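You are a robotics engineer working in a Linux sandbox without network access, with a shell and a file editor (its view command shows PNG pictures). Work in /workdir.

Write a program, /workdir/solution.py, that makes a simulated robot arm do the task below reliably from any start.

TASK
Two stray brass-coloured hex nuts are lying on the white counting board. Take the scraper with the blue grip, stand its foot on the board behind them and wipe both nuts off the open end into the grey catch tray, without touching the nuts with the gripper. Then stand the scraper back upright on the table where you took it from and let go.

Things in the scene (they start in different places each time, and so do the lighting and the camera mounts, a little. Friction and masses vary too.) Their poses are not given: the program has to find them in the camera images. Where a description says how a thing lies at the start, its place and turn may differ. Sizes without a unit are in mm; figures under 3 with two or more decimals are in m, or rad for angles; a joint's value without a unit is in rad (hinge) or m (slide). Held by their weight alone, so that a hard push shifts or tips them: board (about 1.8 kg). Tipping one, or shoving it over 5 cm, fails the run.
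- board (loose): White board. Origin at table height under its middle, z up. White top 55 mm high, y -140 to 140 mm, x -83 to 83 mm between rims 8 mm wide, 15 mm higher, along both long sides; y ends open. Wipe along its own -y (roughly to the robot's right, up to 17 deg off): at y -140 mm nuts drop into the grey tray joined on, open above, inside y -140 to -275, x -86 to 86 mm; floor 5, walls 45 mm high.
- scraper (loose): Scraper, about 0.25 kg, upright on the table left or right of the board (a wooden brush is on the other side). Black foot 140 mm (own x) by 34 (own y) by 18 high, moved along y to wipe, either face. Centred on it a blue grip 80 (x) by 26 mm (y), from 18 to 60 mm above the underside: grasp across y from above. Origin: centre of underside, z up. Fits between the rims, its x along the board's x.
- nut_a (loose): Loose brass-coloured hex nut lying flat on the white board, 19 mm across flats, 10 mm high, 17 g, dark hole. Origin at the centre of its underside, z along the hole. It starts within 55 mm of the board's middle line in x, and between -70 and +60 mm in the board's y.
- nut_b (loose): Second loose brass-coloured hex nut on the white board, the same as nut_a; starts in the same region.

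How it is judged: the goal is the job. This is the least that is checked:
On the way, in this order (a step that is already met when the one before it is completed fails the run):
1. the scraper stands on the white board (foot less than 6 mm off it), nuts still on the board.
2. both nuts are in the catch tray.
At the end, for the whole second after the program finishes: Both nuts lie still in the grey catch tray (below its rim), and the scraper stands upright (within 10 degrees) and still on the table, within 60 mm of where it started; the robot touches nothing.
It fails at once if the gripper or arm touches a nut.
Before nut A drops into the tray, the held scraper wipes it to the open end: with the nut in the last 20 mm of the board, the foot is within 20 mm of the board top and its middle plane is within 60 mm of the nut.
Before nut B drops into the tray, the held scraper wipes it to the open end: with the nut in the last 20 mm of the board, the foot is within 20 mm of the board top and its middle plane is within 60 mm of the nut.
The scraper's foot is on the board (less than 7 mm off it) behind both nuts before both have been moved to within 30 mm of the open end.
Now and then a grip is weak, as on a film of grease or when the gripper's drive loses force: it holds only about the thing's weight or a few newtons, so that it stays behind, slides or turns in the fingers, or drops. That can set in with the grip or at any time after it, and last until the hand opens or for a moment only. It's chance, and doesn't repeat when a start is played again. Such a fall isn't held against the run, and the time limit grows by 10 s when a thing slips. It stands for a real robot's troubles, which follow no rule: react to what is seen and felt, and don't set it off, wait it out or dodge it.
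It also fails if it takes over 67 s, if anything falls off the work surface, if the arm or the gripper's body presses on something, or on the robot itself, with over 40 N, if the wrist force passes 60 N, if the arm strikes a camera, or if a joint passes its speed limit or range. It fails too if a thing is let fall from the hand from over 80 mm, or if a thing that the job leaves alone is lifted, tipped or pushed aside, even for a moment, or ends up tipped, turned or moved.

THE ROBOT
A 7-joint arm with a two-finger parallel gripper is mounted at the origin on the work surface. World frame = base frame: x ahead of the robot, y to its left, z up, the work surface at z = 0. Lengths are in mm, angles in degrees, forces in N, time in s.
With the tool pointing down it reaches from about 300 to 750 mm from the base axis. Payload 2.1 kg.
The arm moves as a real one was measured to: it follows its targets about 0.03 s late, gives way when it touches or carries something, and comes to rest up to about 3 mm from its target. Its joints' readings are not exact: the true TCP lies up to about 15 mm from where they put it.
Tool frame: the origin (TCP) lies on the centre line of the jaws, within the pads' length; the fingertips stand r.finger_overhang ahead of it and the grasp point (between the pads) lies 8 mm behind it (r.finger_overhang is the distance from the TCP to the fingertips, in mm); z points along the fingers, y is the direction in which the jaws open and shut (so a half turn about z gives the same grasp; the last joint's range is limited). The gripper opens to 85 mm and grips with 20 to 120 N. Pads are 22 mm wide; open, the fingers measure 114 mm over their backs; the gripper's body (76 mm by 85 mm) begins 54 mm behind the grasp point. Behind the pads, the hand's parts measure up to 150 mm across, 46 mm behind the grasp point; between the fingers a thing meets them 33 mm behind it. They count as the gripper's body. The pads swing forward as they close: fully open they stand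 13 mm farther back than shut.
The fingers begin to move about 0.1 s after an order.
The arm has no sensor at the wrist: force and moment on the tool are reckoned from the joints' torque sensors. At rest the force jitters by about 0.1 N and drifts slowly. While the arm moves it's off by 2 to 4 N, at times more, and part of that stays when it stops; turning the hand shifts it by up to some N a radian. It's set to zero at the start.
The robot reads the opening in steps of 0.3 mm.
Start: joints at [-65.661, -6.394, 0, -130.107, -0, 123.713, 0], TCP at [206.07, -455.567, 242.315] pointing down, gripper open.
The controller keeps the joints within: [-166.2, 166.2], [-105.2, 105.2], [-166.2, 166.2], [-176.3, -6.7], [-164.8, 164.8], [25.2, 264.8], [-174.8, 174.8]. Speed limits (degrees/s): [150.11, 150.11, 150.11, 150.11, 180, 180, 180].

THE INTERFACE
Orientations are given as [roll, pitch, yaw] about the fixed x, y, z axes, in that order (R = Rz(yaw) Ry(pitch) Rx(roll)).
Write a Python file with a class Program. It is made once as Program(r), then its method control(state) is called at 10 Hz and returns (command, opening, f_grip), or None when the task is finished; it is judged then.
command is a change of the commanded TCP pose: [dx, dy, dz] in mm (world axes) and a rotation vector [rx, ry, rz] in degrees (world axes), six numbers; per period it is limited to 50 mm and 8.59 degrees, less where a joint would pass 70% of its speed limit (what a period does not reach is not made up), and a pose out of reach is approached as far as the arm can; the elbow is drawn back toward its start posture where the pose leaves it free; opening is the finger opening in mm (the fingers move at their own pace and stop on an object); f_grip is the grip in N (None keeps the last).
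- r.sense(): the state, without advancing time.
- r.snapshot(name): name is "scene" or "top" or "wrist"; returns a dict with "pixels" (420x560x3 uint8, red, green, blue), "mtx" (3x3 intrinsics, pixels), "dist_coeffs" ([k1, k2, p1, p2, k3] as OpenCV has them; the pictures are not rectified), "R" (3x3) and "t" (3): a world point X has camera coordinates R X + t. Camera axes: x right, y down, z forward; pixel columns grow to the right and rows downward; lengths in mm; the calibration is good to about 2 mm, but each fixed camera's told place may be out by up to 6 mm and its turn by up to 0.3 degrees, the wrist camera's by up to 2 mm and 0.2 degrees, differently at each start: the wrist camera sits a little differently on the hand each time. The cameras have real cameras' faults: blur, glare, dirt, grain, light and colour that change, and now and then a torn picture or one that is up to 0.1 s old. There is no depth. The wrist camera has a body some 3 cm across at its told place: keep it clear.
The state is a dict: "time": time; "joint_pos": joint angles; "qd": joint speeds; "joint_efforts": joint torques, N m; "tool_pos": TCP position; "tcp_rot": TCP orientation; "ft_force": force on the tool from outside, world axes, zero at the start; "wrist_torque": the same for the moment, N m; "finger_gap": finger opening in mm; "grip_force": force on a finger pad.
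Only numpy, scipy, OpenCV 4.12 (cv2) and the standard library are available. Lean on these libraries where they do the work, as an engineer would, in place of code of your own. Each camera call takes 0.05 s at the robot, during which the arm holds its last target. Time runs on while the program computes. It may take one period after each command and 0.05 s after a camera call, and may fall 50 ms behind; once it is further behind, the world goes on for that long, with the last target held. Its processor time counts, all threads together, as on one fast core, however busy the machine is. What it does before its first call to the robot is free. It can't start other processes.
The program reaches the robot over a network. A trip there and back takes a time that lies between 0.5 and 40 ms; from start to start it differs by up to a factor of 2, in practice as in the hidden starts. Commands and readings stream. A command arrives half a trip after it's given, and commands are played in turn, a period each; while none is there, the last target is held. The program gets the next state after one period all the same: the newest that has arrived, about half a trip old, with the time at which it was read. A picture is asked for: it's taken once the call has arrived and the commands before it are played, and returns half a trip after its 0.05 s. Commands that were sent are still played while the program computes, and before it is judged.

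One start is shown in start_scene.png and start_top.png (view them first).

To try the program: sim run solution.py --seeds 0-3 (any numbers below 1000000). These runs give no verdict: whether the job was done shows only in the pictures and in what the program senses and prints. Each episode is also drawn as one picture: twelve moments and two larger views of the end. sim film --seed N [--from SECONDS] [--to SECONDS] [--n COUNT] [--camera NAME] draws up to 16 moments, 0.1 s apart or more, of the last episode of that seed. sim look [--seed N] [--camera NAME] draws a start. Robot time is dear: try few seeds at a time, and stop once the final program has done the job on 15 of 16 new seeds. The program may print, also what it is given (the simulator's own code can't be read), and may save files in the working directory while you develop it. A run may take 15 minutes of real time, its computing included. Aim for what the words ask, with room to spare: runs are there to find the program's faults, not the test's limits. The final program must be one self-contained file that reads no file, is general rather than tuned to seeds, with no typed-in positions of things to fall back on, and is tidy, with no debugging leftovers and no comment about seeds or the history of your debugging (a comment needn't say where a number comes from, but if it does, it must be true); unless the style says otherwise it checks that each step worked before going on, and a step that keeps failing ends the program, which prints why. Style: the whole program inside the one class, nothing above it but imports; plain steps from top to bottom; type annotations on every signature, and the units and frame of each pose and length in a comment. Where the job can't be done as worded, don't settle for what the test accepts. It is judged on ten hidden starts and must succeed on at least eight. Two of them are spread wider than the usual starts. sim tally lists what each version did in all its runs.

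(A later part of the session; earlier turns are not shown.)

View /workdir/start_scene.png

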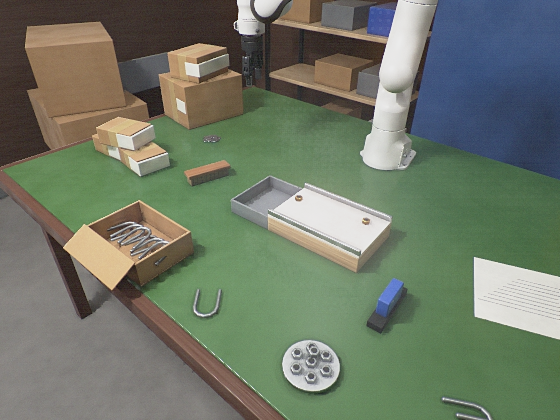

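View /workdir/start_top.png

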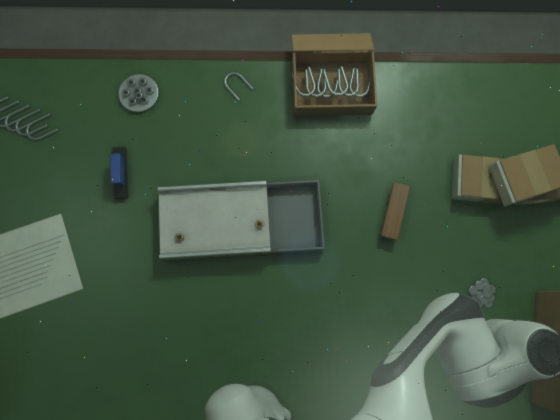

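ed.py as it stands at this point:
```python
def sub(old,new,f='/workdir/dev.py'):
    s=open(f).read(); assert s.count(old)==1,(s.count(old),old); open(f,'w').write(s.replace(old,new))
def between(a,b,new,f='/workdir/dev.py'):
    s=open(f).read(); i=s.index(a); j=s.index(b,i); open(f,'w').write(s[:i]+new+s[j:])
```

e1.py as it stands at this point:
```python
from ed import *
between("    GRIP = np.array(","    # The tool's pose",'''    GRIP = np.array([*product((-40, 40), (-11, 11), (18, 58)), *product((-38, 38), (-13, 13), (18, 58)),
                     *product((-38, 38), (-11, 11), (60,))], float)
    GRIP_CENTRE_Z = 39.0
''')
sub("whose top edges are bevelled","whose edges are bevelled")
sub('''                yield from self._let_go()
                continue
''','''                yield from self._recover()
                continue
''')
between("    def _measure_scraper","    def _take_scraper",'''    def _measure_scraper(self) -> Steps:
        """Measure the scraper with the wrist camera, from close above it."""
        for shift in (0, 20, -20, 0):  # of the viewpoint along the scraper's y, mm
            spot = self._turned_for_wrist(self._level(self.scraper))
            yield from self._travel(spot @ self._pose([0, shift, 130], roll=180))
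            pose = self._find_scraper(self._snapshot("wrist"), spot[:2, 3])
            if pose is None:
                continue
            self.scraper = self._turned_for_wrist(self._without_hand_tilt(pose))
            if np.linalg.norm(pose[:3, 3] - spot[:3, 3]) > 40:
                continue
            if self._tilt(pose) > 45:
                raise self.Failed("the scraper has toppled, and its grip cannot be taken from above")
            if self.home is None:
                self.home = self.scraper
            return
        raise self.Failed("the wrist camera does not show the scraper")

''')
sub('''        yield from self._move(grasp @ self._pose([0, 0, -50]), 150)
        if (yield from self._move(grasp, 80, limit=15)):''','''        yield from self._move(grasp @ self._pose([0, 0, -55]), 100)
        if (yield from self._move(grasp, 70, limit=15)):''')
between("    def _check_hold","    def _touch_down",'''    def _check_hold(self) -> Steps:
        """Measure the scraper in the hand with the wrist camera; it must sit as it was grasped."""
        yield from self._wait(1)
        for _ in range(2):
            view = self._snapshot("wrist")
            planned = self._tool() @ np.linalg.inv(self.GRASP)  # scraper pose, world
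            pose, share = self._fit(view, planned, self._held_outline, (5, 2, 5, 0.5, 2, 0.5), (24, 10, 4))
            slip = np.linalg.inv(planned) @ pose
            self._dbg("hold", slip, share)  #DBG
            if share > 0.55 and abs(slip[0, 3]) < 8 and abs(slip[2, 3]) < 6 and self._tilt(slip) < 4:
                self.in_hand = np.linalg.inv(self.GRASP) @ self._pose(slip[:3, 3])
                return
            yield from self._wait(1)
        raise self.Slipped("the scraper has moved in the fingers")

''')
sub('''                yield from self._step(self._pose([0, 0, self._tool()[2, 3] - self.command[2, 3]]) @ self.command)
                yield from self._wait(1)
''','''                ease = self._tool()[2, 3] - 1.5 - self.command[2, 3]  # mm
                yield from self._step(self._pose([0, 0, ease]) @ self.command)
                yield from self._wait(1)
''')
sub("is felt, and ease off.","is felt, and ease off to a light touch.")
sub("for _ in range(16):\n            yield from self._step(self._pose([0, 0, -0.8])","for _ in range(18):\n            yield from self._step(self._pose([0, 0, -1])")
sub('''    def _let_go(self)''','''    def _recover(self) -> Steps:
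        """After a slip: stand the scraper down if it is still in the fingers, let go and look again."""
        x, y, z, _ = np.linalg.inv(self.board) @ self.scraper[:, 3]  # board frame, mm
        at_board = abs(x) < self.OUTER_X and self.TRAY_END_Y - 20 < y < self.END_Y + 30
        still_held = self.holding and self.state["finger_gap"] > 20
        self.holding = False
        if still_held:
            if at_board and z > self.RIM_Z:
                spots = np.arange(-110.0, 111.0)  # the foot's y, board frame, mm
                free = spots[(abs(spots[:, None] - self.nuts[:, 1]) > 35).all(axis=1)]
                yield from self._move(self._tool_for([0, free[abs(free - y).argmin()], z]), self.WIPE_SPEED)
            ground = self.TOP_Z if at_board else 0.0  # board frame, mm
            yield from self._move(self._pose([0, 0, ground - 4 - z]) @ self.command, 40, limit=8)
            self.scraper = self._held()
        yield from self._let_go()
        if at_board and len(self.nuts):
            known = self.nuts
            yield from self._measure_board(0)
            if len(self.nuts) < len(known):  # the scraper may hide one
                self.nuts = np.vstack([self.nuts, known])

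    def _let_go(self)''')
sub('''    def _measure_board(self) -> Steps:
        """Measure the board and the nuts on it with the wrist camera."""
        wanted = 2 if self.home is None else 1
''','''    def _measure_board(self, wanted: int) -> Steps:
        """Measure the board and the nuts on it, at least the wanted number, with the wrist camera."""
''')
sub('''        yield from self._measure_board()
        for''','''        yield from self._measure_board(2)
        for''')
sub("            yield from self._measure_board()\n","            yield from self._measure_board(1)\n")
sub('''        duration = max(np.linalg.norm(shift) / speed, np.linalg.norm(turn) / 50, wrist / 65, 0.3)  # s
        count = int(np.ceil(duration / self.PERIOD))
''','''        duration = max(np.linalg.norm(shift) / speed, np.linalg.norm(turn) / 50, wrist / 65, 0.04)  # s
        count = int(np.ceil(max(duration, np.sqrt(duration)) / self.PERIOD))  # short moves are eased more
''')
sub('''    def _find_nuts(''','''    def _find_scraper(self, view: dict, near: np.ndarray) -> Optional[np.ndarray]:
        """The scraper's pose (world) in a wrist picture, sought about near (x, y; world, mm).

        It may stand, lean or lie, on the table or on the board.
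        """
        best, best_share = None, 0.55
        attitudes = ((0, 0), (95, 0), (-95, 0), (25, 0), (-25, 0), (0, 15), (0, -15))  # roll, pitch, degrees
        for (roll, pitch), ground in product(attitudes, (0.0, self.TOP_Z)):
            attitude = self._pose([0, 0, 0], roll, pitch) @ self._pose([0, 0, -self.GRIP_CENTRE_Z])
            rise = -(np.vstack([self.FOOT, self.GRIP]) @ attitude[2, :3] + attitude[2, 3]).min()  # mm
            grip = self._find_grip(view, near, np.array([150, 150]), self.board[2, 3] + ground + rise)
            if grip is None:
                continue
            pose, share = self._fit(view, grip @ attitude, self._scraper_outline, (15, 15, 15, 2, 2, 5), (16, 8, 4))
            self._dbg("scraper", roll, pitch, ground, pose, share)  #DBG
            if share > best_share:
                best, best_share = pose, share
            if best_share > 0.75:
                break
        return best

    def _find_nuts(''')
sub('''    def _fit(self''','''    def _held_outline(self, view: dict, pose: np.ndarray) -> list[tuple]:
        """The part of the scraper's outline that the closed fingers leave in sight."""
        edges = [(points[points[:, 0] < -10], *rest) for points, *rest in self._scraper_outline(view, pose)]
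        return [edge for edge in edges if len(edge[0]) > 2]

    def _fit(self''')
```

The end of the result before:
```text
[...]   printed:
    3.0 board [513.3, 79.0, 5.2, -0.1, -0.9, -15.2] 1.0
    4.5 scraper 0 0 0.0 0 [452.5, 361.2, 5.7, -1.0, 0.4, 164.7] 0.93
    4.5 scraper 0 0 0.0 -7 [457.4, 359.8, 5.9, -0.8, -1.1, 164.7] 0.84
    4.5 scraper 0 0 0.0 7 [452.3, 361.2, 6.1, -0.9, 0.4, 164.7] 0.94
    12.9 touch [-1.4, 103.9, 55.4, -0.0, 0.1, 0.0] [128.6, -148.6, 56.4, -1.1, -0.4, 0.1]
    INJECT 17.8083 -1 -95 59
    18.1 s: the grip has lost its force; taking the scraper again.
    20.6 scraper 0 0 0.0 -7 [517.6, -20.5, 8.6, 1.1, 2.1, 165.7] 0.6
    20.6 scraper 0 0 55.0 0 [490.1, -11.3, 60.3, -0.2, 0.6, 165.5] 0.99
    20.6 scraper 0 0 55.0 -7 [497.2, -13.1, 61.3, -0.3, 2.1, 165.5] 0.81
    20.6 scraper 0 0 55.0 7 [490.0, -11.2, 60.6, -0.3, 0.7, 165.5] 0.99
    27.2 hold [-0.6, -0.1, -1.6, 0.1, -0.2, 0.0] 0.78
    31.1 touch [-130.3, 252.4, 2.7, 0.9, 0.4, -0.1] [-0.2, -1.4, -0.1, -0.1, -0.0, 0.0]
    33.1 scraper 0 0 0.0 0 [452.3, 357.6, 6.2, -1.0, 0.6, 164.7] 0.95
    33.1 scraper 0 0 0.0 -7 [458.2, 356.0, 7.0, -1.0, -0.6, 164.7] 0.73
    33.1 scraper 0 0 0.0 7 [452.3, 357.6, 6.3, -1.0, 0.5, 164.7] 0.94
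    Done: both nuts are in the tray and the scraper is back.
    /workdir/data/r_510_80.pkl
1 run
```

```bash
cd /workdir; python3 - <<'E'
from ed import *
sub("the wrist camera does not show the scraper","the wrist camera cannot make out the scraper")
E
grep -v '#DBG' dev.py > solution.py; cat solution.py; sim run solution.py --seeds 100-107
```

```text
"""Wipe two nuts off the counting board into its tray with the scraper."""
from itertools import product
from typing import Any, Callable, Generator, Optional

import cv2
import numpy as np
from scipy.ndimage import gaussian_filter1d, map_coordinates
from scipy.optimize import least_squares
from scipy.spatial.transform import Rotation


class Program:
    """The job is a generator (_job) that yields one command per control period.

    Poses are 4x4 matrices with lengths in mm. "World" is the base frame as the joint readings
    give it; whatever the hand goes near is first measured in it with the wrist camera.
    """

    Steps = Generator[np.ndarray, None, Any]

    class Failed(Exception):
        """A step keeps failing, and the program ends."""

    class Slipped(Exception):
        """The scraper is not properly in the hand and has to be taken afresh."""

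    # Board frame, mm.
    TOP_Z = 55.0
    END_Y = 140.0
    INNER_X = 83.0
    OUTER_X = 91.0
    RIM_Z = 70.0
    TRAY_X = 86.0
    TRAY_END_Y = -275.0
    TRAY_Z = 5.0
    CARRY_Z = 80.0  # the foot's underside while it is carried
    STOPS_Y = (-315.0, -110.0, 55.0, 175.0)  # where the hold is checked, each over flat ground
    WIPE_END_Y = -126.0  # the foot's middle when its face is just past the open end

    # Nut, mm.
    NUT_RADIUS = 11.0
    NUT_HEIGHT = 10.0

    # Scraper frame, mm: corners of the foot and of the grip, whose edges are bevelled.
    FOOT_HALF_Y = 17.0
    FOOT = np.array(list(product((-70, 70), (-17, 17), (0, 18))), float)
    GRIP = np.array([*product((-40, 40), (-11, 11), (18, 58)), *product((-38, 38), (-13, 13), (18, 58)),
                     *product((-38, 38), (-11, 11), (60,))], float)
    GRIP_CENTRE_Z = 39.0
    # The tool's pose in the scraper frame, mm: pointing down, fingertips clear of the foot.
    GRASP = np.array([[1, 0, 0, 0], [0, -1, 0, 0], [0, 0, -1, 34], [0, 0, 0, 1]], float)

    PERIOD = 0.1  # s
    WIDE, NARROW = 85.0, 48.0  # finger openings, mm
    GRIP_FORCE = 60.0  # N
    FREE_SPEED, CARRY_SPEED, WIPE_SPEED = 300.0, 105.0, 70.0  # mean speeds, mm/s

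    def __init__(self, r: Any) -> None:
        self.r = r
        self.state: dict = {}
        self.opening = self.WIDE  # mm
        self.holding = False
        self.command = np.eye(4)  # commanded tool pose, world
        self.board = np.eye(4)  # board pose, world
        self.scraper = np.eye(4)  # scraper pose where last seen or held, world
        self.home: Optional[np.ndarray] = None  # scraper pose at the start, world
        self.in_hand = np.linalg.inv(self.GRASP)  # scraper pose, tool frame
        self.nuts = np.empty((0, 2))  # x, y of the nuts still to wipe, board frame, mm
        self.steps = self._job()

    def control(self, state: dict) -> Optional[tuple]:
        self.state = state
        try:
            return next(self.steps), self.opening, self.GRIP_FORCE
        except StopIteration:
            print("Done: both nuts are in the tray and the scraper is back.")
        except self.Failed as reason:
            print(f"Stopped: {reason}.")
        return None

    # --------------------------------------------------------------- the job

    def _job(self) -> Steps:
        """Look, take the scraper, wipe, put it back and check; start over after a slip or a miss."""
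        self.command = self._tool()
        yield from self._survey()
        yield from self._measure_board(2)
        wipes = 0
        for _ in range(6):
            try:
                yield from self._measure_scraper()
                yield from self._take_scraper()
                while len(self.nuts):
                    wipes += 1
                    if wipes > 4:
                        raise self.Failed("a nut is still on the board after four wipes")
                    yield from self._stand_behind_nuts()
                    yield from self._wipe()
                yield from self._put_back()
            except self.Slipped as reason:
                print(f"{self.state['time']:.1f} s: {reason}; taking the scraper again.")
                yield from self._recover()
                continue
            if (yield from self._count_nuts_in_tray()) == 2:
                return
            yield from self._measure_board(1)
        raise self.Failed("the scraper kept slipping, or a nut kept being missed")

    def _survey(self) -> Steps:
        """Find the board and the scraper roughly, with the fixed cameras."""
        centre, reach = np.array([525, 0]), np.array([350, 700])  # where the hand can work: x, y, world, mm
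        height = 52.0  # of the part of the grip that they see, mm
        for _ in range(5):
            view = self._snapshot("top")
            self.board, score = self._find_board(view)
            grip = self._find_grip(view, centre, reach, height)
            if grip is None:  # the arm may hide it from above
                grip = self._find_grip(self._snapshot("scene"), centre, reach, height)
            yield from self._wait(1)
            if score > 0.55 and grip is not None:
                self.scraper = grip @ self._pose([0, 0, -height])
                return
        raise self.Failed("the fixed cameras do not show both the board and the scraper")

    def _measure_board(self, wanted: int) -> Steps:
        """Measure the board and the nuts on it, at least the wanted number, with the wrist camera."""
        for x, y in ((42, -5), (48, 25), (36, -35), (42, 5)):  # viewpoints, board frame, mm
            yield from self._travel(self.board @ self._pose([x, y, 235], roll=180))
            view = self._snapshot("wrist")
            pose, share = self._fit(view, self.board, self._board_outline, (20, 20, 15, 1.5, 1.5, 4))
            if share < 0.6:
                continue
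            self.board = pose
            self.nuts = self._find_nuts(view, in_tray=False)
            self.board = self._without_hand_tilt(pose)
            if len(self.nuts) >= wanted:
                return
        raise self.Failed("the wrist camera does not show the board with the nuts that are still to be wiped")

    def _measure_scraper(self) -> Steps:
        """Measure the scraper with the wrist camera, from close above it."""
        for shift in (0, 20, -20, 0):  # of the viewpoint along the scraper's y, mm
            spot = self._turned_for_wrist(self._level(self.scraper))
            yield from self._travel(spot @ self._pose([0, shift, 130], roll=180))
            pose = self._find_scraper(self._snapshot("wrist"), spot[:2, 3])
            if pose is None:
                continue
            self.scraper = self._turned_for_wrist(self._without_hand_tilt(pose))
            if np.linalg.norm(pose[:3, 3] - spot[:3, 3]) > 40:
                continue
            if self._tilt(pose) > 45:
                raise self.Failed("the scraper has toppled, and its grip cannot be taken from above")
            if self.home is None:
                self.home = self.scraper
            return
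        raise self.Failed("the wrist camera cannot make out the scraper")

    def _take_scraper(self) -> Steps:
        """Grasp the grip from above, lift a little to see that it holds, and lift to carrying height."""
        grasp = self.scraper @ self.GRASP
        self.opening = self.NARROW
        yield from self._move(grasp @ self._pose([0, 0, -55]), 100)
        if (yield from self._move(grasp, 70, limit=15)):
            raise self.Slipped("the fingers met something on the way down")
        yield from self._wait(1)
        yield from self._set_fingers(0)
        if not 22 < self.state["finger_gap"] < 31:
            raise self.Slipped("the fingers did not close on the grip")
        self.holding = True
        self.in_hand = np.linalg.inv(self.GRASP)
        yield from self._lift()

    def _stand_behind_nuts(self) -> Steps:
        """Carry the scraper along the board's middle line and stand it on the board behind the nuts."""
        x = self._lane()  # board frame, mm
        y = self.nuts[:, 1].max() + self.NUT_RADIUS + self.FOOT_HALF_Y  # the foot would just touch a nut
        y_inside = self.END_Y - self.FOOT_HALF_Y - 3  # the whole foot is on the board
        y = max(y + 7, min(y + 20, y_inside))
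        yield from self._carry(self.board @ self._pose([x, y, self.CARRY_Z]))
        if (yield from self._move(self._tool_for([x, y, self.TOP_Z + 5]), 50, limit=12)):
            raise self.Slipped("the foot met something above the board")
        if y > y_inside:
            # No room behind the nut: slide in over the end until the board is under the foot.
            if (yield from self._move(self._tool_for([x, y_inside, self.TOP_Z + 4]), 40, limit=15)):
                raise self.Slipped("the foot met the end of the board")
        yield from self._touch_down()

    def _wipe(self) -> Steps:
        """Slide the foot to the open end, draw it back, lift it and look for nuts left behind."""
        x, y, z, _ = np.linalg.inv(self.board) @ self.command @ self.in_hand[:, 3]  # board frame, mm
        if (yield from self._move(self._tool_for([x, self.WIPE_END_Y, z]), self.WIPE_SPEED, limit=25)):
            raise self.Slipped("the foot jammed")
        yield from self._wait(3)
        self.nuts = np.empty((0, 2))
        yield from self._move(self._tool_for([x, self.WIPE_END_Y + 30, z + 2]), self.WIPE_SPEED)
        yield from self._lift()
        left = self._find_nuts(self._snapshot("wrist"), in_tray=False)
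        self.nuts = left[left[:, 0] < 15]  # the fingers hide the rest of the board

    def _put_back(self) -> Steps:
        """Stand the scraper where it was taken from, let go and see that it stands."""
        above = self.home.copy()
        above[2, 3] = self.board[2, 3] + self.CARRY_Z
        yield from self._carry(above)
        if (yield from self._move(self.home @ self._pose([0, 0, 5]) @ np.linalg.inv(self.in_hand), 90, limit=15)):
            raise self.Slipped("the foot met something above the table")
        yield from self._touch_down()
        yield from self._let_go()
        yield from self._measure_scraper()
        if np.linalg.norm(self.scraper[:3, 3] - self.home[:3, 3]) > 25 or self._tilt(self.scraper) > 6:
            raise self.Slipped("the scraper does not stand in its place")

    def _count_nuts_in_tray(self) -> Steps:
        """Look into the tray with the wrist camera and return the number of nuts."""
        for x, y in ((42, -150), (60, -165)):  # viewpoints, board frame, mm
            yield from self._travel(self.board @ self._pose([x, y, 190], roll=180))
            count = len(self._find_nuts(self._snapshot("wrist"), in_tray=True))
            if count == 2:
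                break
        return count

    # ------------------------------------------------------ handling the tool

    def _lift(self) -> Steps:
        """Lift the scraper to carrying height, checking just off the ground that it comes along."""
        yield from self._move(self._pose([0, 0, 12]) @ self.command, 40)
        yield from self._check_hold()
        target = self._level(self._held())
        target[2, 3] = self.board[2, 3] + self.CARRY_Z
        yield from self._move(target @ np.linalg.inv(self.in_hand), 100)
        yield from self._check_hold()

    def _check_hold(self) -> Steps:
        """Measure the scraper in the hand with the wrist camera; it must sit as it was grasped."""
        yield from self._wait(1)
        if self.state["grip_force"] < self.GRIP_FORCE / 3:
            raise self.Slipped("the grip has lost its force")
        for _ in range(2):
            view = self._snapshot("wrist")
            planned = self._tool() @ np.linalg.inv(self.GRASP)  # scraper pose, world
            pose, share = self._fit(view, planned, self._held_outline, (5, 2, 5, 0.5, 2, 0.5), (24, 10, 4))
            slip = np.linalg.inv(planned) @ pose
            if share > 0.55 and abs(slip[0, 3]) < 8 and abs(slip[2, 3]) < 6 and self._tilt(slip) < 4:
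                self.in_hand = np.linalg.inv(self.GRASP) @ self._pose(slip[:3, 3])
                return
            yield from self._wait(1)
        raise self.Slipped("the scraper has moved in the fingers")

    def _touch_down(self) -> Steps:
        """Lower the scraper until the ground is felt, and ease off to a light touch."""
        yield from self._wait(2)
        rest = self.state["ft_force"][2]  # N
        for _ in range(18):
            yield from self._step(self._pose([0, 0, -1]) @ self.command)
            if self.state["ft_force"][2] - rest > 7:
                ease = self._tool()[2, 3] - 1.5 - self.command[2, 3]  # mm
                yield from self._step(self._pose([0, 0, ease]) @ self.command)
                yield from self._wait(1)
                return
        raise self.Slipped("no ground was felt under the foot")

    def _recover(self) -> Steps:
        """After a slip: stand the scraper down if it is still in the fingers, let go and look again."""
        x, y, z, _ = np.linalg.inv(self.board) @ self.scraper[:, 3]  # board frame, mm
        at_board = abs(x) < self.OUTER_X and self.TRAY_END_Y - 25 < y < self.END_Y + 25
        still_held = self.holding and self.state["finger_gap"] > 20
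        self.holding = False
        if still_held:
            if at_board and abs(y) > self.END_Y - self.FOOT_HALF_Y and z > self.RIM_Z:
                spots = np.arange(-110.0, 111.0)  # the foot's y, board frame, mm
                free = spots[(abs(spots[:, None] - self.nuts[:, 1]) > 35).all(axis=1)]
                yield from self._move(self._tool_for([x, y, z + 20]), self.WIPE_SPEED)
                y, z = free[abs(free - y).argmin()], z + 20
                yield from self._move(self._tool_for([0, y, z]), self.CARRY_SPEED, limit=15)
            ground = self.TOP_Z if at_board else 0.0  # board frame, mm
            yield from self._move(self._pose([0, 0, ground - 4 - z]) @ self.command, 40, limit=8)
            self.scraper = self._held()
        yield from self._let_go()
        if at_board and len(self.nuts):
            known = self.nuts
            yield from self._measure_board(0)
            if len(self.nuts) < len(known):  # the scraper may hide one
                self.nuts = np.vstack([self.nuts, known])

    def _let_go(self) -> Steps:
        """Open the fingers and withdraw upward."""
        self.holding = False
        yield from self._set_fingers(self.NARROW)
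        yield from self._move(self._pose([0, 0, 50]) @ self.command, 120)
        self.opening = self.WIDE

    def _lane(self) -> float:
        """The foot's x (board frame, mm): the middle, or as little off it as gets it behind every nut."""
        left, right = self.nuts[:, 0].min(), self.nuts[:, 0].max()
        return float(np.clip(max(right - 58, 0) + min(left + 58, 0), -7, 7))

    def _carry(self, goal: np.ndarray) -> Steps:
        """Carry the scraper to goal (its pose, world), along the board's middle line where it crosses the board.

        The hold is checked on the way, so that a sunken foot cannot push a nut off the wrong end.
< truncated lines 301-408 >
... np.ndarray, reach: np.ndarray,
                   height: float) -> Optional[np.ndarray]:
        """Centre and heading (world pose) of the bluest patch, taken to lie at z = height.

        It is sought within reach = (x, y) of the point near (world, mm).
        """
        cell = 3.0  # mm
        xs = near[0] + np.arange(-reach[0], reach[0], cell)
        ys = near[1] + np.arange(-reach[1], reach[1], cell)
        light = self._log_colours(view)
        blue = self._plan(view, light[..., 2] - light[..., :2].max(axis=2), np.eye(4), xs, ys, height)
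        _, peak, _, (col, row) = cv2.minMaxLoc(cv2.blur(blue, (7, 7)))
        _, labels = cv2.connectedComponents((blue > 0.55 * peak).astype(np.uint8))
        rows, cols = np.nonzero(labels == labels[row, col])
        if peak < 0.18 or not 600 < rows.size * cell ** 2 < 12000:
            return None
        points = np.column_stack([xs[cols], ys[rows]])
        axis = np.linalg.eigh(np.cov(points.T))[1][:, 1]
        return self._pose([*points.mean(axis=0), height], yaw=np.degrees(np.arctan2(axis[1], axis[0])))

    def _find_scraper(self, view: dict, near: np.ndarray) -> Optional[np.ndarray]:
        """The scraper's pose (world) in a wrist picture, sought about near (x, y; world, mm).

        It starts standing on the table; once handled, it may also lean, lie or be on the board.
        """
        cases = [((0, 0), 0.0)]  # roll and pitch, degrees; height of the ground, mm
        if self.home is not None:
            attitudes = ((0, 0), (95, 0), (-95, 0), (25, 0), (-25, 0), (0, 15), (0, -15))
            cases = list(product(attitudes, (0.0, self.TOP_Z)))
        best, best_score = None, 0.55
        for (roll, pitch), ground in cases:
            standing = roll == pitch == 0
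            attitude = self._pose([0, 0, 0], roll, pitch) @ self._pose([0, 0, -self.GRIP_CENTRE_Z])
            rise = -(np.vstack([self.FOOT, self.GRIP]) @ attitude[2, :3] + attitude[2, 3]).min()  # mm
            grip = self._find_grip(view, near, np.array([150, 150]), self.board[2, 3] + ground + rise)
            if grip is None:
                continue
            spread = (15, 15, 3, 1.5, 1.5, 5) if standing else (15, 15, 15, 10, 10, 5)
            for shift in (0, -7, 7) if standing else (0,):  # along the grip, mm: glare displaces the patch
                pose, share = self._fit(view, grip @ attitude @ self._pose([shift, 0, 0]),
                                        self._scraper_outline, spread, (8, 4) if standing else (16, 8, 4))
                score = share if standing else share - 0.1
                if score > best_score:
                    best, best_score = pose, score
            if best_score > 0.75:
                break
        return best

    def _find_nuts(self, view: dict, in_tray: bool) -> np.ndarray:
        """Centres (x, y; board frame, mm) of up to two nuts on the board or in the tray."""
        if in_tray:
            half, low, high, z = self.TRAY_X, self.TRAY_END_Y, -self.END_Y, self.TRAY_Z
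        else:
            half, low, high, z = self.INNER_X, -self.END_Y, self.END_Y, self.TOP_Z
        pad = 17  # mm
        xs, ys = np.arange(-half - pad, half + pad), np.arange(low - pad, high + pad)
        brass = self._plan(view, self._log_colours(view) @ [1.0, -0.3, -0.7], self.board,
                           xs, ys, z + 0.8 * self.NUT_HEIGHT)
        brass = np.maximum(brass, np.median(brass))  # else whatever borders on the blue grip stands out
        radius = np.hypot(*np.mgrid[-pad:pad + 1, -pad:pad + 1])  # mm
        ring = ((radius > 5) & (radius < 10)).astype(np.float32)
        halo = ((radius > 13) & (radius < pad)).astype(np.float32)
        score = cv2.filter2D(brass, -1, ring / ring.sum() - halo / halo.sum())[pad:-pad, pad:-pad].copy()
        nuts = []
        for _ in range(2):
            _, peak, _, (col, row) = cv2.minMaxLoc(score)
            if peak > 0.1:
                nuts.append([xs[col + pad], ys[row + pad]])
            cv2.circle(score, (col, row), 16, 0, -1)
        return np.array(nuts).reshape(-1, 2)

    def _board_outline(self, view: dict, pose: np.ndarray) -> list[tuple]:
        """Edges of the board as (points, inner point, colour weights); board frame, mm."""
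        edges = []
        for side in (-1, 1):
            rim = np.linspace([side * self.OUTER_X, -130, self.RIM_Z], [side * self.OUTER_X, 130, self.RIM_Z], 30)
            end = np.linspace([-72, side * self.END_Y, self.TOP_Z], [72, side * self.END_Y, self.TOP_Z], 24)
            edges.append((rim, [0, 0, self.TOP_Z], [0.6, -1.0, 0.6]))
            edges.append((end, [0, 0, self.TOP_Z], [0.2, 0.0, 0.2]))
        return edges

    def _scraper_outline(self, view: dict, pose: np.ndarray) -> list[tuple]:
        """Silhouette of grip and foot as (points, inner point, colour weights); scraper frame, mm."""
        edges = []
        for part, other, colour in ((self.GRIP, None, [-0.4, -0.6, 1.0]), (self.FOOT, self.GRIP, [0.0, -0.7, 0.0])):
            order = cv2.convexHull(self._project(view, pose, part).astype(np.float32), returnPoints=False).ravel()
            for a, b in zip(part[order], part[np.roll(order, 1)]):
                points = np.linspace(a, b, int(np.linalg.norm(b - a) / 3) + 2)[1:-1]
                if other is not None and len(points):
                    cover = cv2.convexHull(self._project(view, pose, other).astype(np.float32))
                    points = points[[cv2.pointPolygonTest(cover, tuple(pixel), True) < -3
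                                     for pixel in self._project(view, pose, points)]]
                if len(points) > 2:
                    edges.append((points, part.mean(axis=0), colour))
        return edges

    def _held_outline(self, view: dict, pose: np.ndarray) -> list[tuple]:
        """The part of the scraper's outline that the closed fingers leave in sight."""
        edges = [(points[points[:, 0] < -10], *rest) for points, *rest in self._scraper_outline(view, pose)]
        return [edge for edge in edges if len(edge[0]) > 2]

    def _fit(self, view: dict, guess: np.ndarray, outline: Callable, spread: tuple,
             searches: tuple = (30, 14, 6, 4)) -> tuple[np.ndarray, float]:
        """Pose (world) that lays an outline on the picture's edges, and the share of it that fits.

        spread: how far the guess may be out along (mm) and about (degrees) its own axes.
        searches: how far to look for the edges in each round, pixels.
        """
        image = cv2.GaussianBlur(cv2.medianBlur(view["pixels"], 3).astype(np.float32), (0, 0), 0.8)
        change, share = np.zeros(6), 0.0

        def moved(by: np.ndarray) -> np.ndarray:
            return guess @ self._rigid(by[:3], Rotation.from_rotvec(by[3:], degrees=True))

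        def misses(by: np.ndarray) -> np.ndarray:
            return ((self._project(view, moved(by), points) - found) * normals).sum(axis=1)

        def costs(by: np.ndarray) -> np.ndarray:
            # Stray edge points are discounted, the departure from the guess is not.
            scale = max(1.0, search / 6)  # pixels
            ratio = misses(by) / scale
            return np.concatenate([0.5 * scale * np.sign(ratio) * np.sqrt(np.log1p(ratio ** 2)), by / spread])

        for search in searches:
            pose = moved(change)
            matches = [self._match_edge(view, image, pose, edge, search) for edge in outline(view, pose)]
            if not matches:
                return guess, 0.0
            points, normals, found, clear = (np.concatenate(column) for column in zip(*matches))
            if clear.sum() < 20:
                return guess, 0.0
            points, normals, found = points[clear], normals[clear], found[clear]
            change = least_squares(costs, change, max_nfev=12, ftol=1e-3).x
            share = (abs(misses(change)) < 1.5).sum() / clear.size
        return moved(change), share

    def _match_edge(self, view: dict, image: np.ndarray, pose: np.ndarray, edge: tuple, search: int) -> tuple:
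        """An edge's points, its outward normals, the colour steps along them (pixels) and which are clear."""
        points, inner, colour = edge
        pixels = self._project(view, pose, points)
        along = pixels[-1] - pixels[0]
        normal = np.array([along[1], -along[0]]) / (np.linalg.norm(along) + 1e-9)
        if normal @ (pixels[0] - self._project(view, pose, inner)[0]) < 0:
            normal = -normal
        offsets = np.arange(-search, search + 0.1, 0.5)
        probes = pixels[:, None] + offsets[None, :, None] * normal
        profile = map_coordinates(image @ np.float32(colour), [probes[..., 1], probes[..., 0]], order=1, mode="nearest")
        fall = -2 * gaussian_filter1d(profile, 1.5, axis=1, order=1, mode="nearest")  # grey levels per pixel
        found = pixels + offsets[fall.argmax(axis=1), None] * normal
        return points, np.tile(normal, (len(points), 1)), found, fall.max(axis=1) > 1.5

    def _plan(self, view: dict, image: np.ndarray, frame: np.ndarray, xs: np.ndarray, ys: np.ndarray,
              z: float) -> np.ndarray:
        """The image resampled on the grid xs, ys, z (mm in frame, a world pose); 0 where out of sight."""
        x, y = np.meshgrid(xs, ys)
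        pixels = self._project(view, frame, np.column_stack([x.ravel(), y.ravel(), np.full(x.size, z)]))
        return cv2.remap(image.astype(np.float32), pixels.reshape(*x.shape, 2).astype(np.float32),
                         None, cv2.INTER_LINEAR)

    @staticmethod
    def _project(view: dict, frame: np.ndarray, points: Any) -> np.ndarray:
        """Pixels of points (mm in frame, a world pose)."""
        world = np.reshape(points, (-1, 3)) @ frame[:3, :3].T + frame[:3, 3]
        rays = world @ view["R"].T + view["t"]
        rays /= np.maximum(rays[:, 2:], 1.0)
        rays[:, :2] = rays[:, :2].clip(-1.2, 1.2)  # the lens model folds back far outside the picture
        return cv2.projectPoints(rays, np.zeros(3), np.zeros(3), view["mtx"], view["dist_coeffs"])[0].reshape(-1, 2)

    @staticmethod
    def _log_colours(view: dict) -> np.ndarray:
        """Denoised log of red, green and blue: their differences hardly depend on the light."""
        return np.log(cv2.GaussianBlur(cv2.medianBlur(view["pixels"], 3).astype(np.float32), (0, 0), 0.8) + 12)

    # -------------------------------------------------------------- geometry

    @staticmethod
    def _rigid(position: Any, rotation: Rotation) -> np.ndarray:
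        """4x4 pose from a position (mm) and a rotation."""
        pose = np.eye(4)
        pose[:3, :3], pose[:3, 3] = rotation.as_matrix(), position
        return pose

    def _pose(self, position: Any, roll: float = 0.0, pitch: float = 0.0, yaw: float = 0.0) -> np.ndarray:
        """4x4 pose from a position (mm) and angles about the fixed axes (degrees)."""
        return self._rigid(position, Rotation.from_euler("xyz", [roll, pitch, yaw], degrees=True))

    def _level(self, pose: np.ndarray) -> np.ndarray:
        """The pose (world) with its position and heading kept, set upright."""
        return self._pose(pose[:3, 3], yaw=np.degrees(np.arctan2(pose[1, 0], pose[0, 0])))

    def _without_hand_tilt(self, pose: np.ndarray) -> np.ndarray:
        """Correct the position of a level thing (pose, world) just seen by the wrist camera.

        Its apparent tilt is the hand's, which the joint readings miss, and it shifts the thing
        sideways in proportion to its distance. The tilt is kept, so that the hand arrives square.
        """
        tool = self._tool()[:3, 3]
        result = pose.copy()
        if self._tilt(pose) < 3:
            result[:3, 3] = tool + self._level(pose)[:3, :3] @ pose[:3, :3].T @ (pose[:3, 3] - tool)
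        return result

    def _turned_for_wrist(self, scraper: np.ndarray) -> np.ndarray:
        """Of the scraper's two equivalent poses (world), the one that suits the last joint's range."""
        heading = np.radians(self._bearing(scraper) / 2)
        if scraper[:2, 0] @ [np.cos(heading), np.sin(heading)] < 0:
            return scraper @ self._pose([0, 0, 0], yaw=180)
        return scraper

    @staticmethod
    def _bearing(pose: np.ndarray) -> float:
        """Direction of a pose (world) from the base axis, degrees."""
        return float(np.degrees(np.arctan2(pose[1, 3], pose[0, 3])))

    @staticmethod
    def _tilt(pose: np.ndarray) -> float:
        """Angle between a pose's z and its frame's z, degrees."""
        return float(np.degrees(np.arccos(np.clip(pose[2, 2], -1, 1))))
seed 100: ran (34.74 s, 0.62 s of it while the program computed)
  peaks (forces smoothed over 0.04 s; joint_speed as a share of its limit): {'wrist_N': 7.71, 'joint_speed': 0.26}
  printed:
    Done: both nuts are in the tray and the scraper is back.
seed 101: ran (31.02 s, 0.57 s of it while the program computed)
  peaks (forces smoothed over 0.04 s; joint_speed as a share of its limit): {'wrist_N': 6.44, 'joint_speed': 0.3}
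  printed:
    Done: both nuts are in the tray and the scraper is back.
seed 102: ran (30.89 s, 0.46 s of it while the program computed)
  peaks (forces smoothed over 0.04 s; joint_speed as a share of its limit): {'wrist_N': 7.47, 'joint_speed': 0.46}
  printed:
    Done: both nuts are in the tray and the scraper is back.
seed 103: ran (34.61 s, 0.72 s of it while the program computed)
  peaks (forces smoothed over 0.04 s; joint_speed as a share of its limit): {'wrist_N': 8.53, 'joint_speed': 0.34}
  printed:
    Done: both nuts are in the tray and the scraper is back.
seed 104: ran (35.09 s, 0.47 s of it while the program computed)
  peaks (forces smoothed over 0.04 s; joint_speed as a share of its limit): {'wrist_N': 6.72, 'joint_speed': 0.38}
  printed:
    Done: both nuts are in the tray and the scraper is back.
seed 105: ran (33.62 s, 0.9 s of it while the program computed)
  peaks (forces smoothed over 0.04 s; joint_speed as a share of its limit): {'wrist_N': 7.97, 'joint_speed': 0.32}
  printed:
    Done: both nuts are in the tray and the scraper is back.
seed 106: ran (33.93 s, 0.6 s of it while the program computed)
  peaks (forces smoothed over 0.04 s; joint_speed as a share of its limit): {'wrist_N': 5.8, 'joint_speed': 0.35}
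  printed:
    Done: both nuts are in the tray and the scraper is back.
seed 107: ran (32.14 s, 0.54 s of it while the program computed)
  peaks (forces smoothed over 0.04 s; joint_speed as a share of its limit): {'wrist_N': 8.09, 'joint_speed': 0.49}
  printed:
    Done: both nuts are in the tray and the scraper is back.
seed 100 drawn, picture: /workdir/pics/film_44_100.png
seed 101 drawn, picture: /workdir/pics/film_44_101.png
seed 102 drawn, picture: /workdir/pics/film_44_102.png
seed 103 drawn, picture: /workdir/pics/film_44_103.png
seed 104 drawn, picture: /workdir/pics/film_44_104.png
seed 105 drawn, picture: /workdir/pics/film_44_105.png
seed 106 drawn, picture: /workdir/pics/film_44_106.png
seed 107 drawn, picture: /workdir/pics/film_44_107.png
8 run
```

```bash
cd /workdir; sim run solution.py --seeds 108-115 | grep -v "drawn\|printed"; python3 -c "
import cv2,glob,numpy as np
ims=[]
for s in range(100,116):
    im=cv2.imread(sorted(glob.glob(f'pics/film_*_{s}.png'))[-1])
    t=np.hstack([im[:225,:300],im[450:675,900:],cv2.resize(im[675:,:600],(300,225))]);cv2.putText(t,str(s),(230,215),0,.8,(0,0,255),2);ims.append(t)
cv2.imwrite('m.png',np.vstack([np.hstack(ims[i:i+2]) for i in range(0,16,2)]))"; sim tally
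```

View /workdir/m.png

```text
seed 108: ran (33.93 s, 0.94 s of it while the program computed)
  peaks (forces smoothed over 0.04 s; joint_speed as a share of its limit): {'wrist_N': 7.21, 'joint_speed': 0.29}
    Done: both nuts are in the tray and the scraper is back.
seed 109: ran (35.04 s, 0.78 s of it while the program computed)
  peaks (forces smoothed over 0.04 s; joint_speed as a share of its limit): {'wrist_N': 7.09, 'joint_speed': 0.55}
    Done: both nuts are in the tray and the scraper is back.
seed 110: ran (38.33 s, 0.96 s of it while the program computed)
  peaks (forces smoothed over 0.04 s; joint_speed as a share of its limit): {'wrist_N': 6.68, 'joint_speed': 0.34}
    Done: both nuts are in the tray and the scraper is back.
seed 111: ran (31.47 s, 0.82 s of it while the program computed)
  peaks (forces smoothed over 0.04 s; joint_speed as a share of its limit): {'wrist_N': 9.75, 'joint_speed': 0.26}
    Done: both nuts are in the tray and the scraper is back.
seed 112: ran (31.27 s, 0.64 s of it while the program computed)
  peaks (forces smoothed over 0.04 s; joint_speed as a share of its limit): {'wrist_N': 6.59, 'joint_speed': 0.52}
    Done: both nuts are in the tray and the scraper is back.
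seed 113: ran (33.13 s, 0.58 s of it while the program computed)
  peaks (forces smoothed over 0.04 s; joint_speed as a share of its limit): {'wrist_N': 7.12, 'joint_speed': 0.33}
    Done: both nuts are in the tray and the scraper is back.
seed 114: ran (38.19 s, 0.7 s of it while the program computed)
  peaks (forces smoothed over 0.04 s; joint_speed as a share of its limit): {'wrist_N': 5.84, 'joint_speed': 0.26}
    Done: both nuts are in the tray and the scraper is back.
seed 115: ran (31.44 s, 0.8 s of it while the program computed)
  peaks (forces smoothed over 0.04 s; joint_speed as a share of its limit): {'wrist_N': 6.43, 'joint_speed': 0.25}
    Done: both nuts are in the tray and the scraper is back.
8 run
version 1, probe0.py: 12 runs, on seeds 0-11; peak wrist force 0 N, highest fall 0 mm, largest shift of a thing to be left alone 0 mm
version 2, probe1.py: 6 runs, on seeds 0-2,8-9,11; peak wrist force 2 N, highest fall 0 mm, largest shift of a thing to be left alone 0 mm
version 3, dev.py: 2 runs, on seeds 0,2; peak wrist force 5 N, highest fall 25 mm, largest shift of a thing to be left alone 519 mm
version 4, dev.py: 10 runs, on seeds 8-9,11-18; peak wrist force 17 N, highest fall 28 mm, largest shift of a thing to be left alone 9 mm
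version 5, ia.py: 1 runs, on seeds 13; peak wrist force 5 N, highest fall 46 mm, largest shift of a thing to be left alone 268 mm
version 6, ib.py: 1 runs, on seeds 9; peak wrist force 15 N, highest fall 26 mm, largest shift of a thing to be left alone 5 mm
version 7, ic.py: 1 runs, on seeds 18; peak wrist force 6 N, highest fall 51 mm, largest shift of a thing to be left alone 3 mm
version 8, ia.py: 1 runs, on seeds 13; peak wrist force 5 N, highest fall 46 mm, largest shift of a thing to be left alone 240 mm
version 9, ib.py: 1 runs, on seeds 12; peak wrist force 4 N, highest fall 60 mm, largest shift of a thing to be left alone 206 mm
version 10, ic.py: 1 runs, on seeds 15; peak wrist force 16 N, highest fall 25 mm, largest shift of a thing to be left alone 4 mm
version 11, solution.py as it stands: 16 runs, on seeds 100-115; peak wrist force 10 N, highest fall 27 mm, largest shift of a thing to be left alone 5 mm
```

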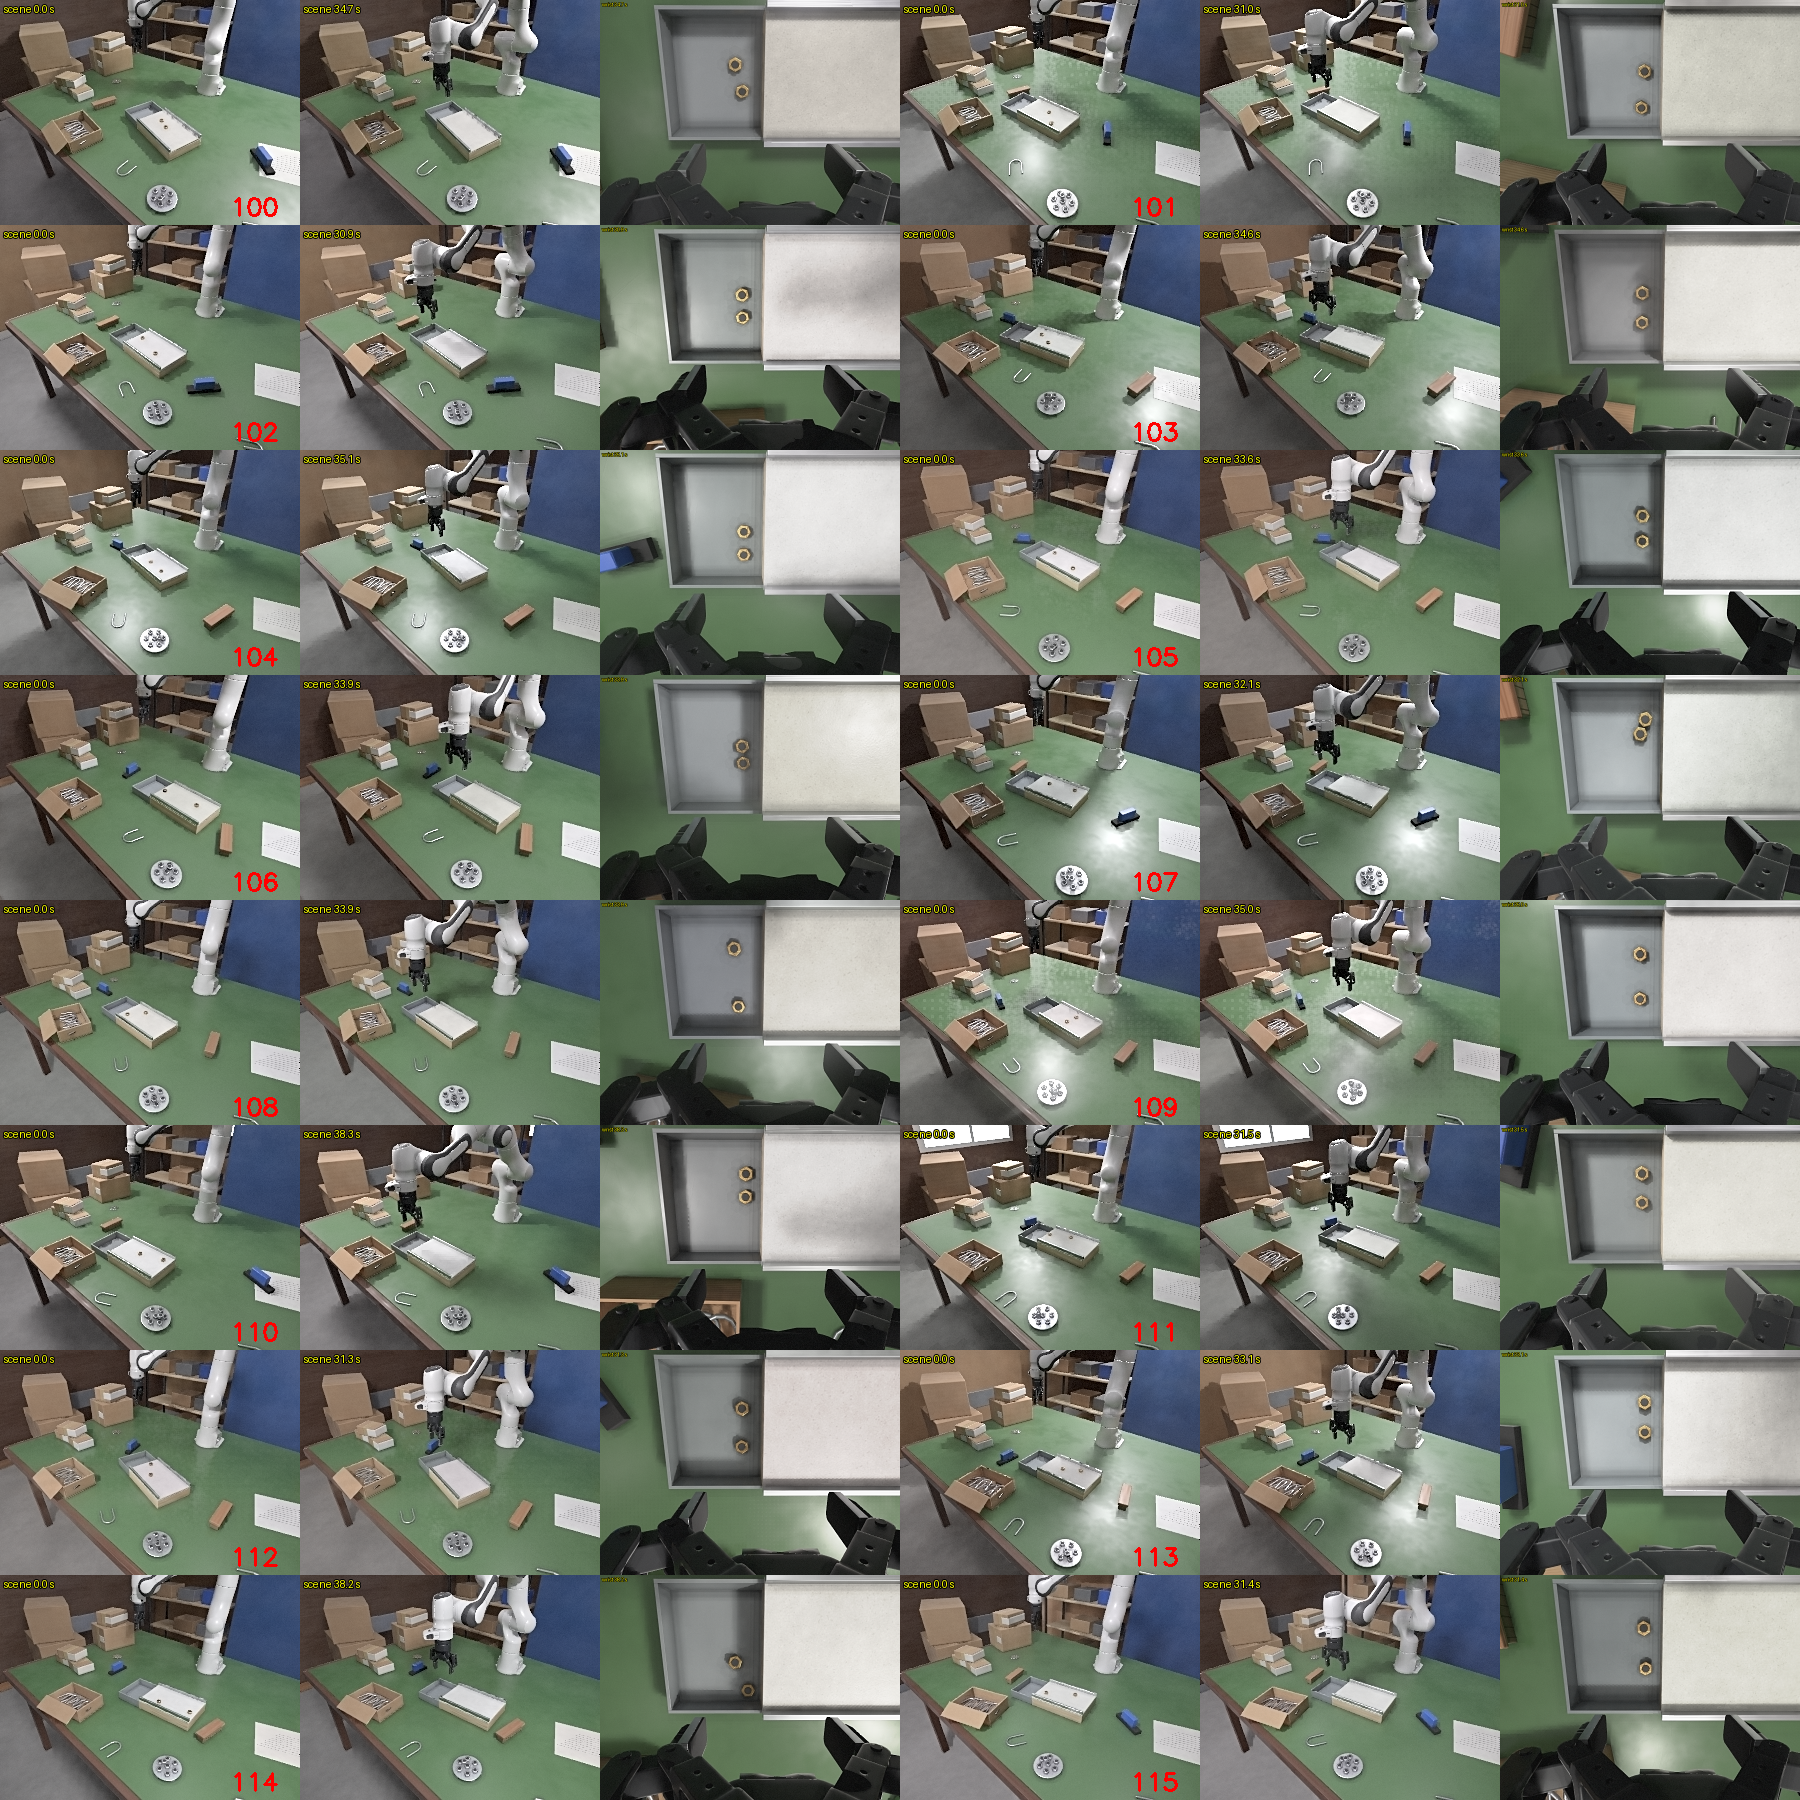

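```bash
cd /workdir; cp solution.py /tmp/before.py; python3 - <<'E'
from ed import *
import ast
f='/workdir/solution.py'
sub('"""Wipe two nuts off the counting board into its tray with the scraper."""\n','',f)
sub('''"""The job is a generator (_job) that yields one command per control period.

''','''"""Wipe two nuts off the counting board into its tray with the scraper.

    The job is a generator (_job) that yields one command per control period.
''',f)
a,b=ast.parse(open('/tmp/before.py').read()),ast.parse(open(f).read())
print('same code:',[ast.dump(x) for x in a.body[-1].body[1:]]==[ast.dump(x) for x in b.body[-1].body[1:]])
print('unannotated:',[n.name for n in ast.walk(b) if isinstance(n,ast.FunctionDef) and (n.returns is None or any(x.annotation is None and x.arg!='self' for x in n.args.args))])
E
grep -n -i "dbg\|seed\|pickle\|open(" solution.py; head -18 solution.py; sim run solution.py --seeds 116-117
python3 -c "
import cv2,glob,numpy as np
cv2.imwrite('m.png',np.vstack([cv2.imread(glob.glob(f'pics/film_*_{s}.png')[-1])[450:] for s in (116,117)]))"
```

View /workdir/m.png

```text
same code: True
unannotated: []
from itertools import product
from typing import Any, Callable, Generator, Optional

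import cv2
import numpy as np
from scipy.ndimage import gaussian_filter1d, map_coordinates
from scipy.optimize import least_squares
from scipy.spatial.transform import Rotation


class Program:
    """Wipe two nuts off the counting board into its tray with the scraper.

    The job is a generator (_job) that yields one command per control period.
    Poses are 4x4 matrices with lengths in mm. "World" is the base frame as the joint readings
    give it; whatever the hand goes near is first measured in it with the wrist camera.
    """

seed 116: ran (31.35 s, 0.65 s of it while the program computed)
  peaks (forces smoothed over 0.04 s; joint_speed as a share of its limit): {'wrist_N': 7.14, 'joint_speed': 0.61}
  printed:
    Done: both nuts are in the tray and the scraper is back.
seed 117: ran (32.42 s, 0.92 s of it while the program computed)
  peaks (forces smoothed over 0.04 s; joint_speed as a share of its limit): {'wrist_N': 7.5, 'joint_speed': 0.58}
  printed:
    Done: both nuts are in the tray and the scraper is back.
seed 116 drawn, picture: /workdir/pics/film_54_116.png
seed 117 drawn, picture: /workdir/pics/film_54_117.png
2 run
```

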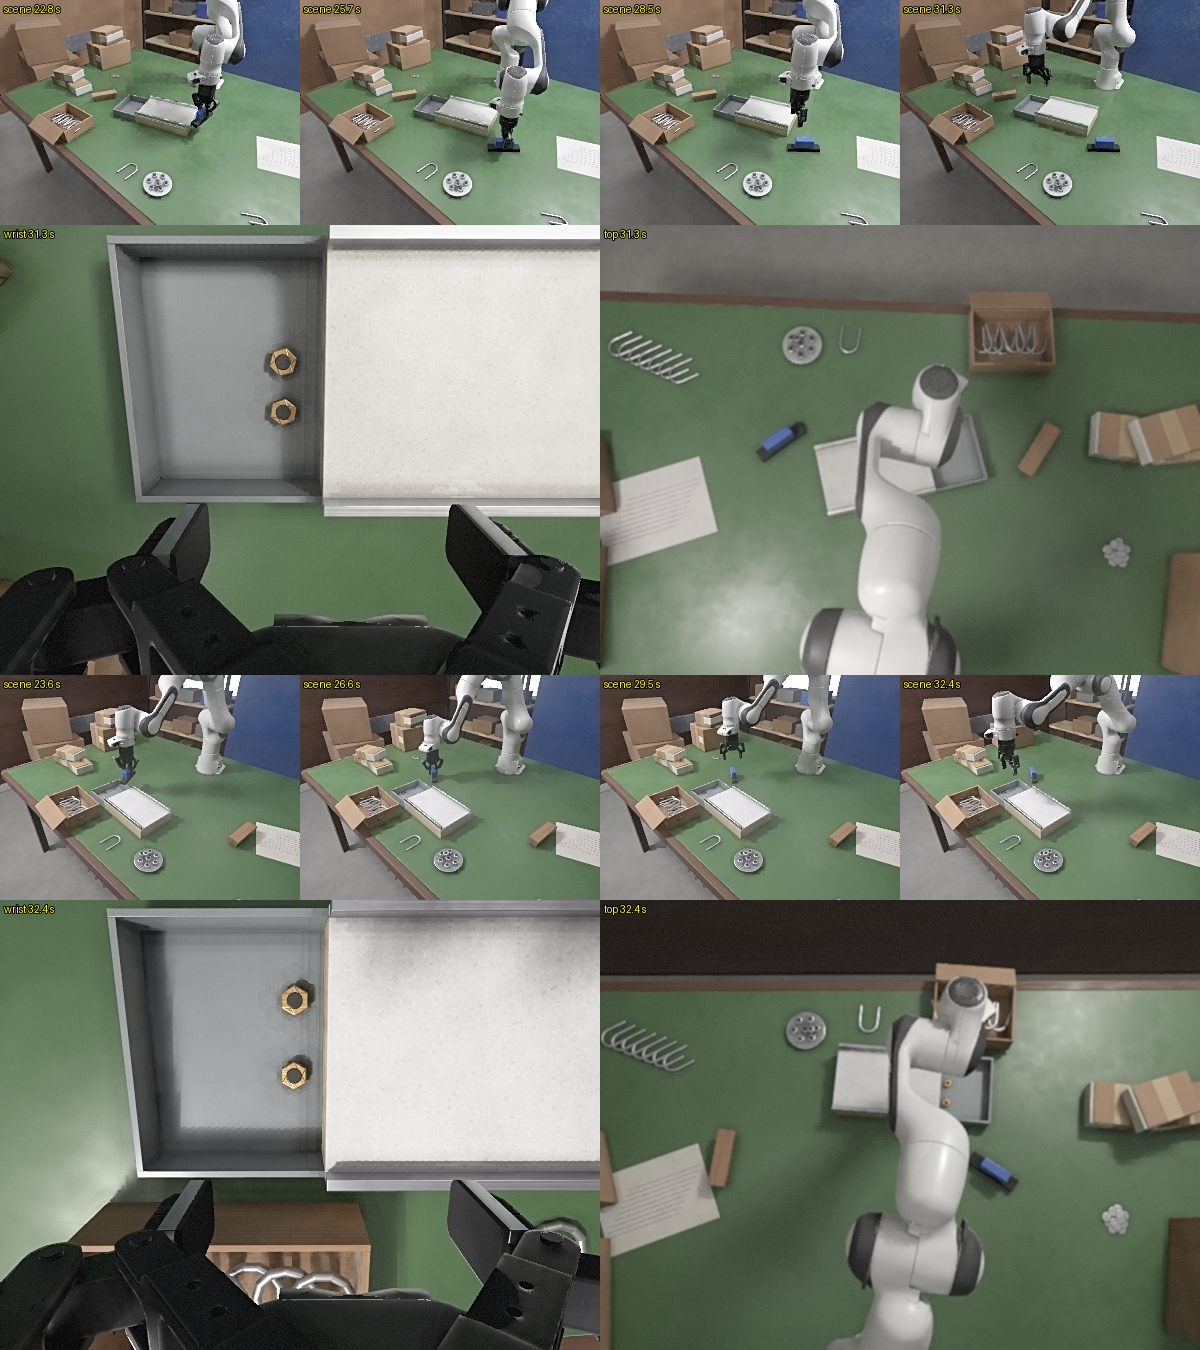

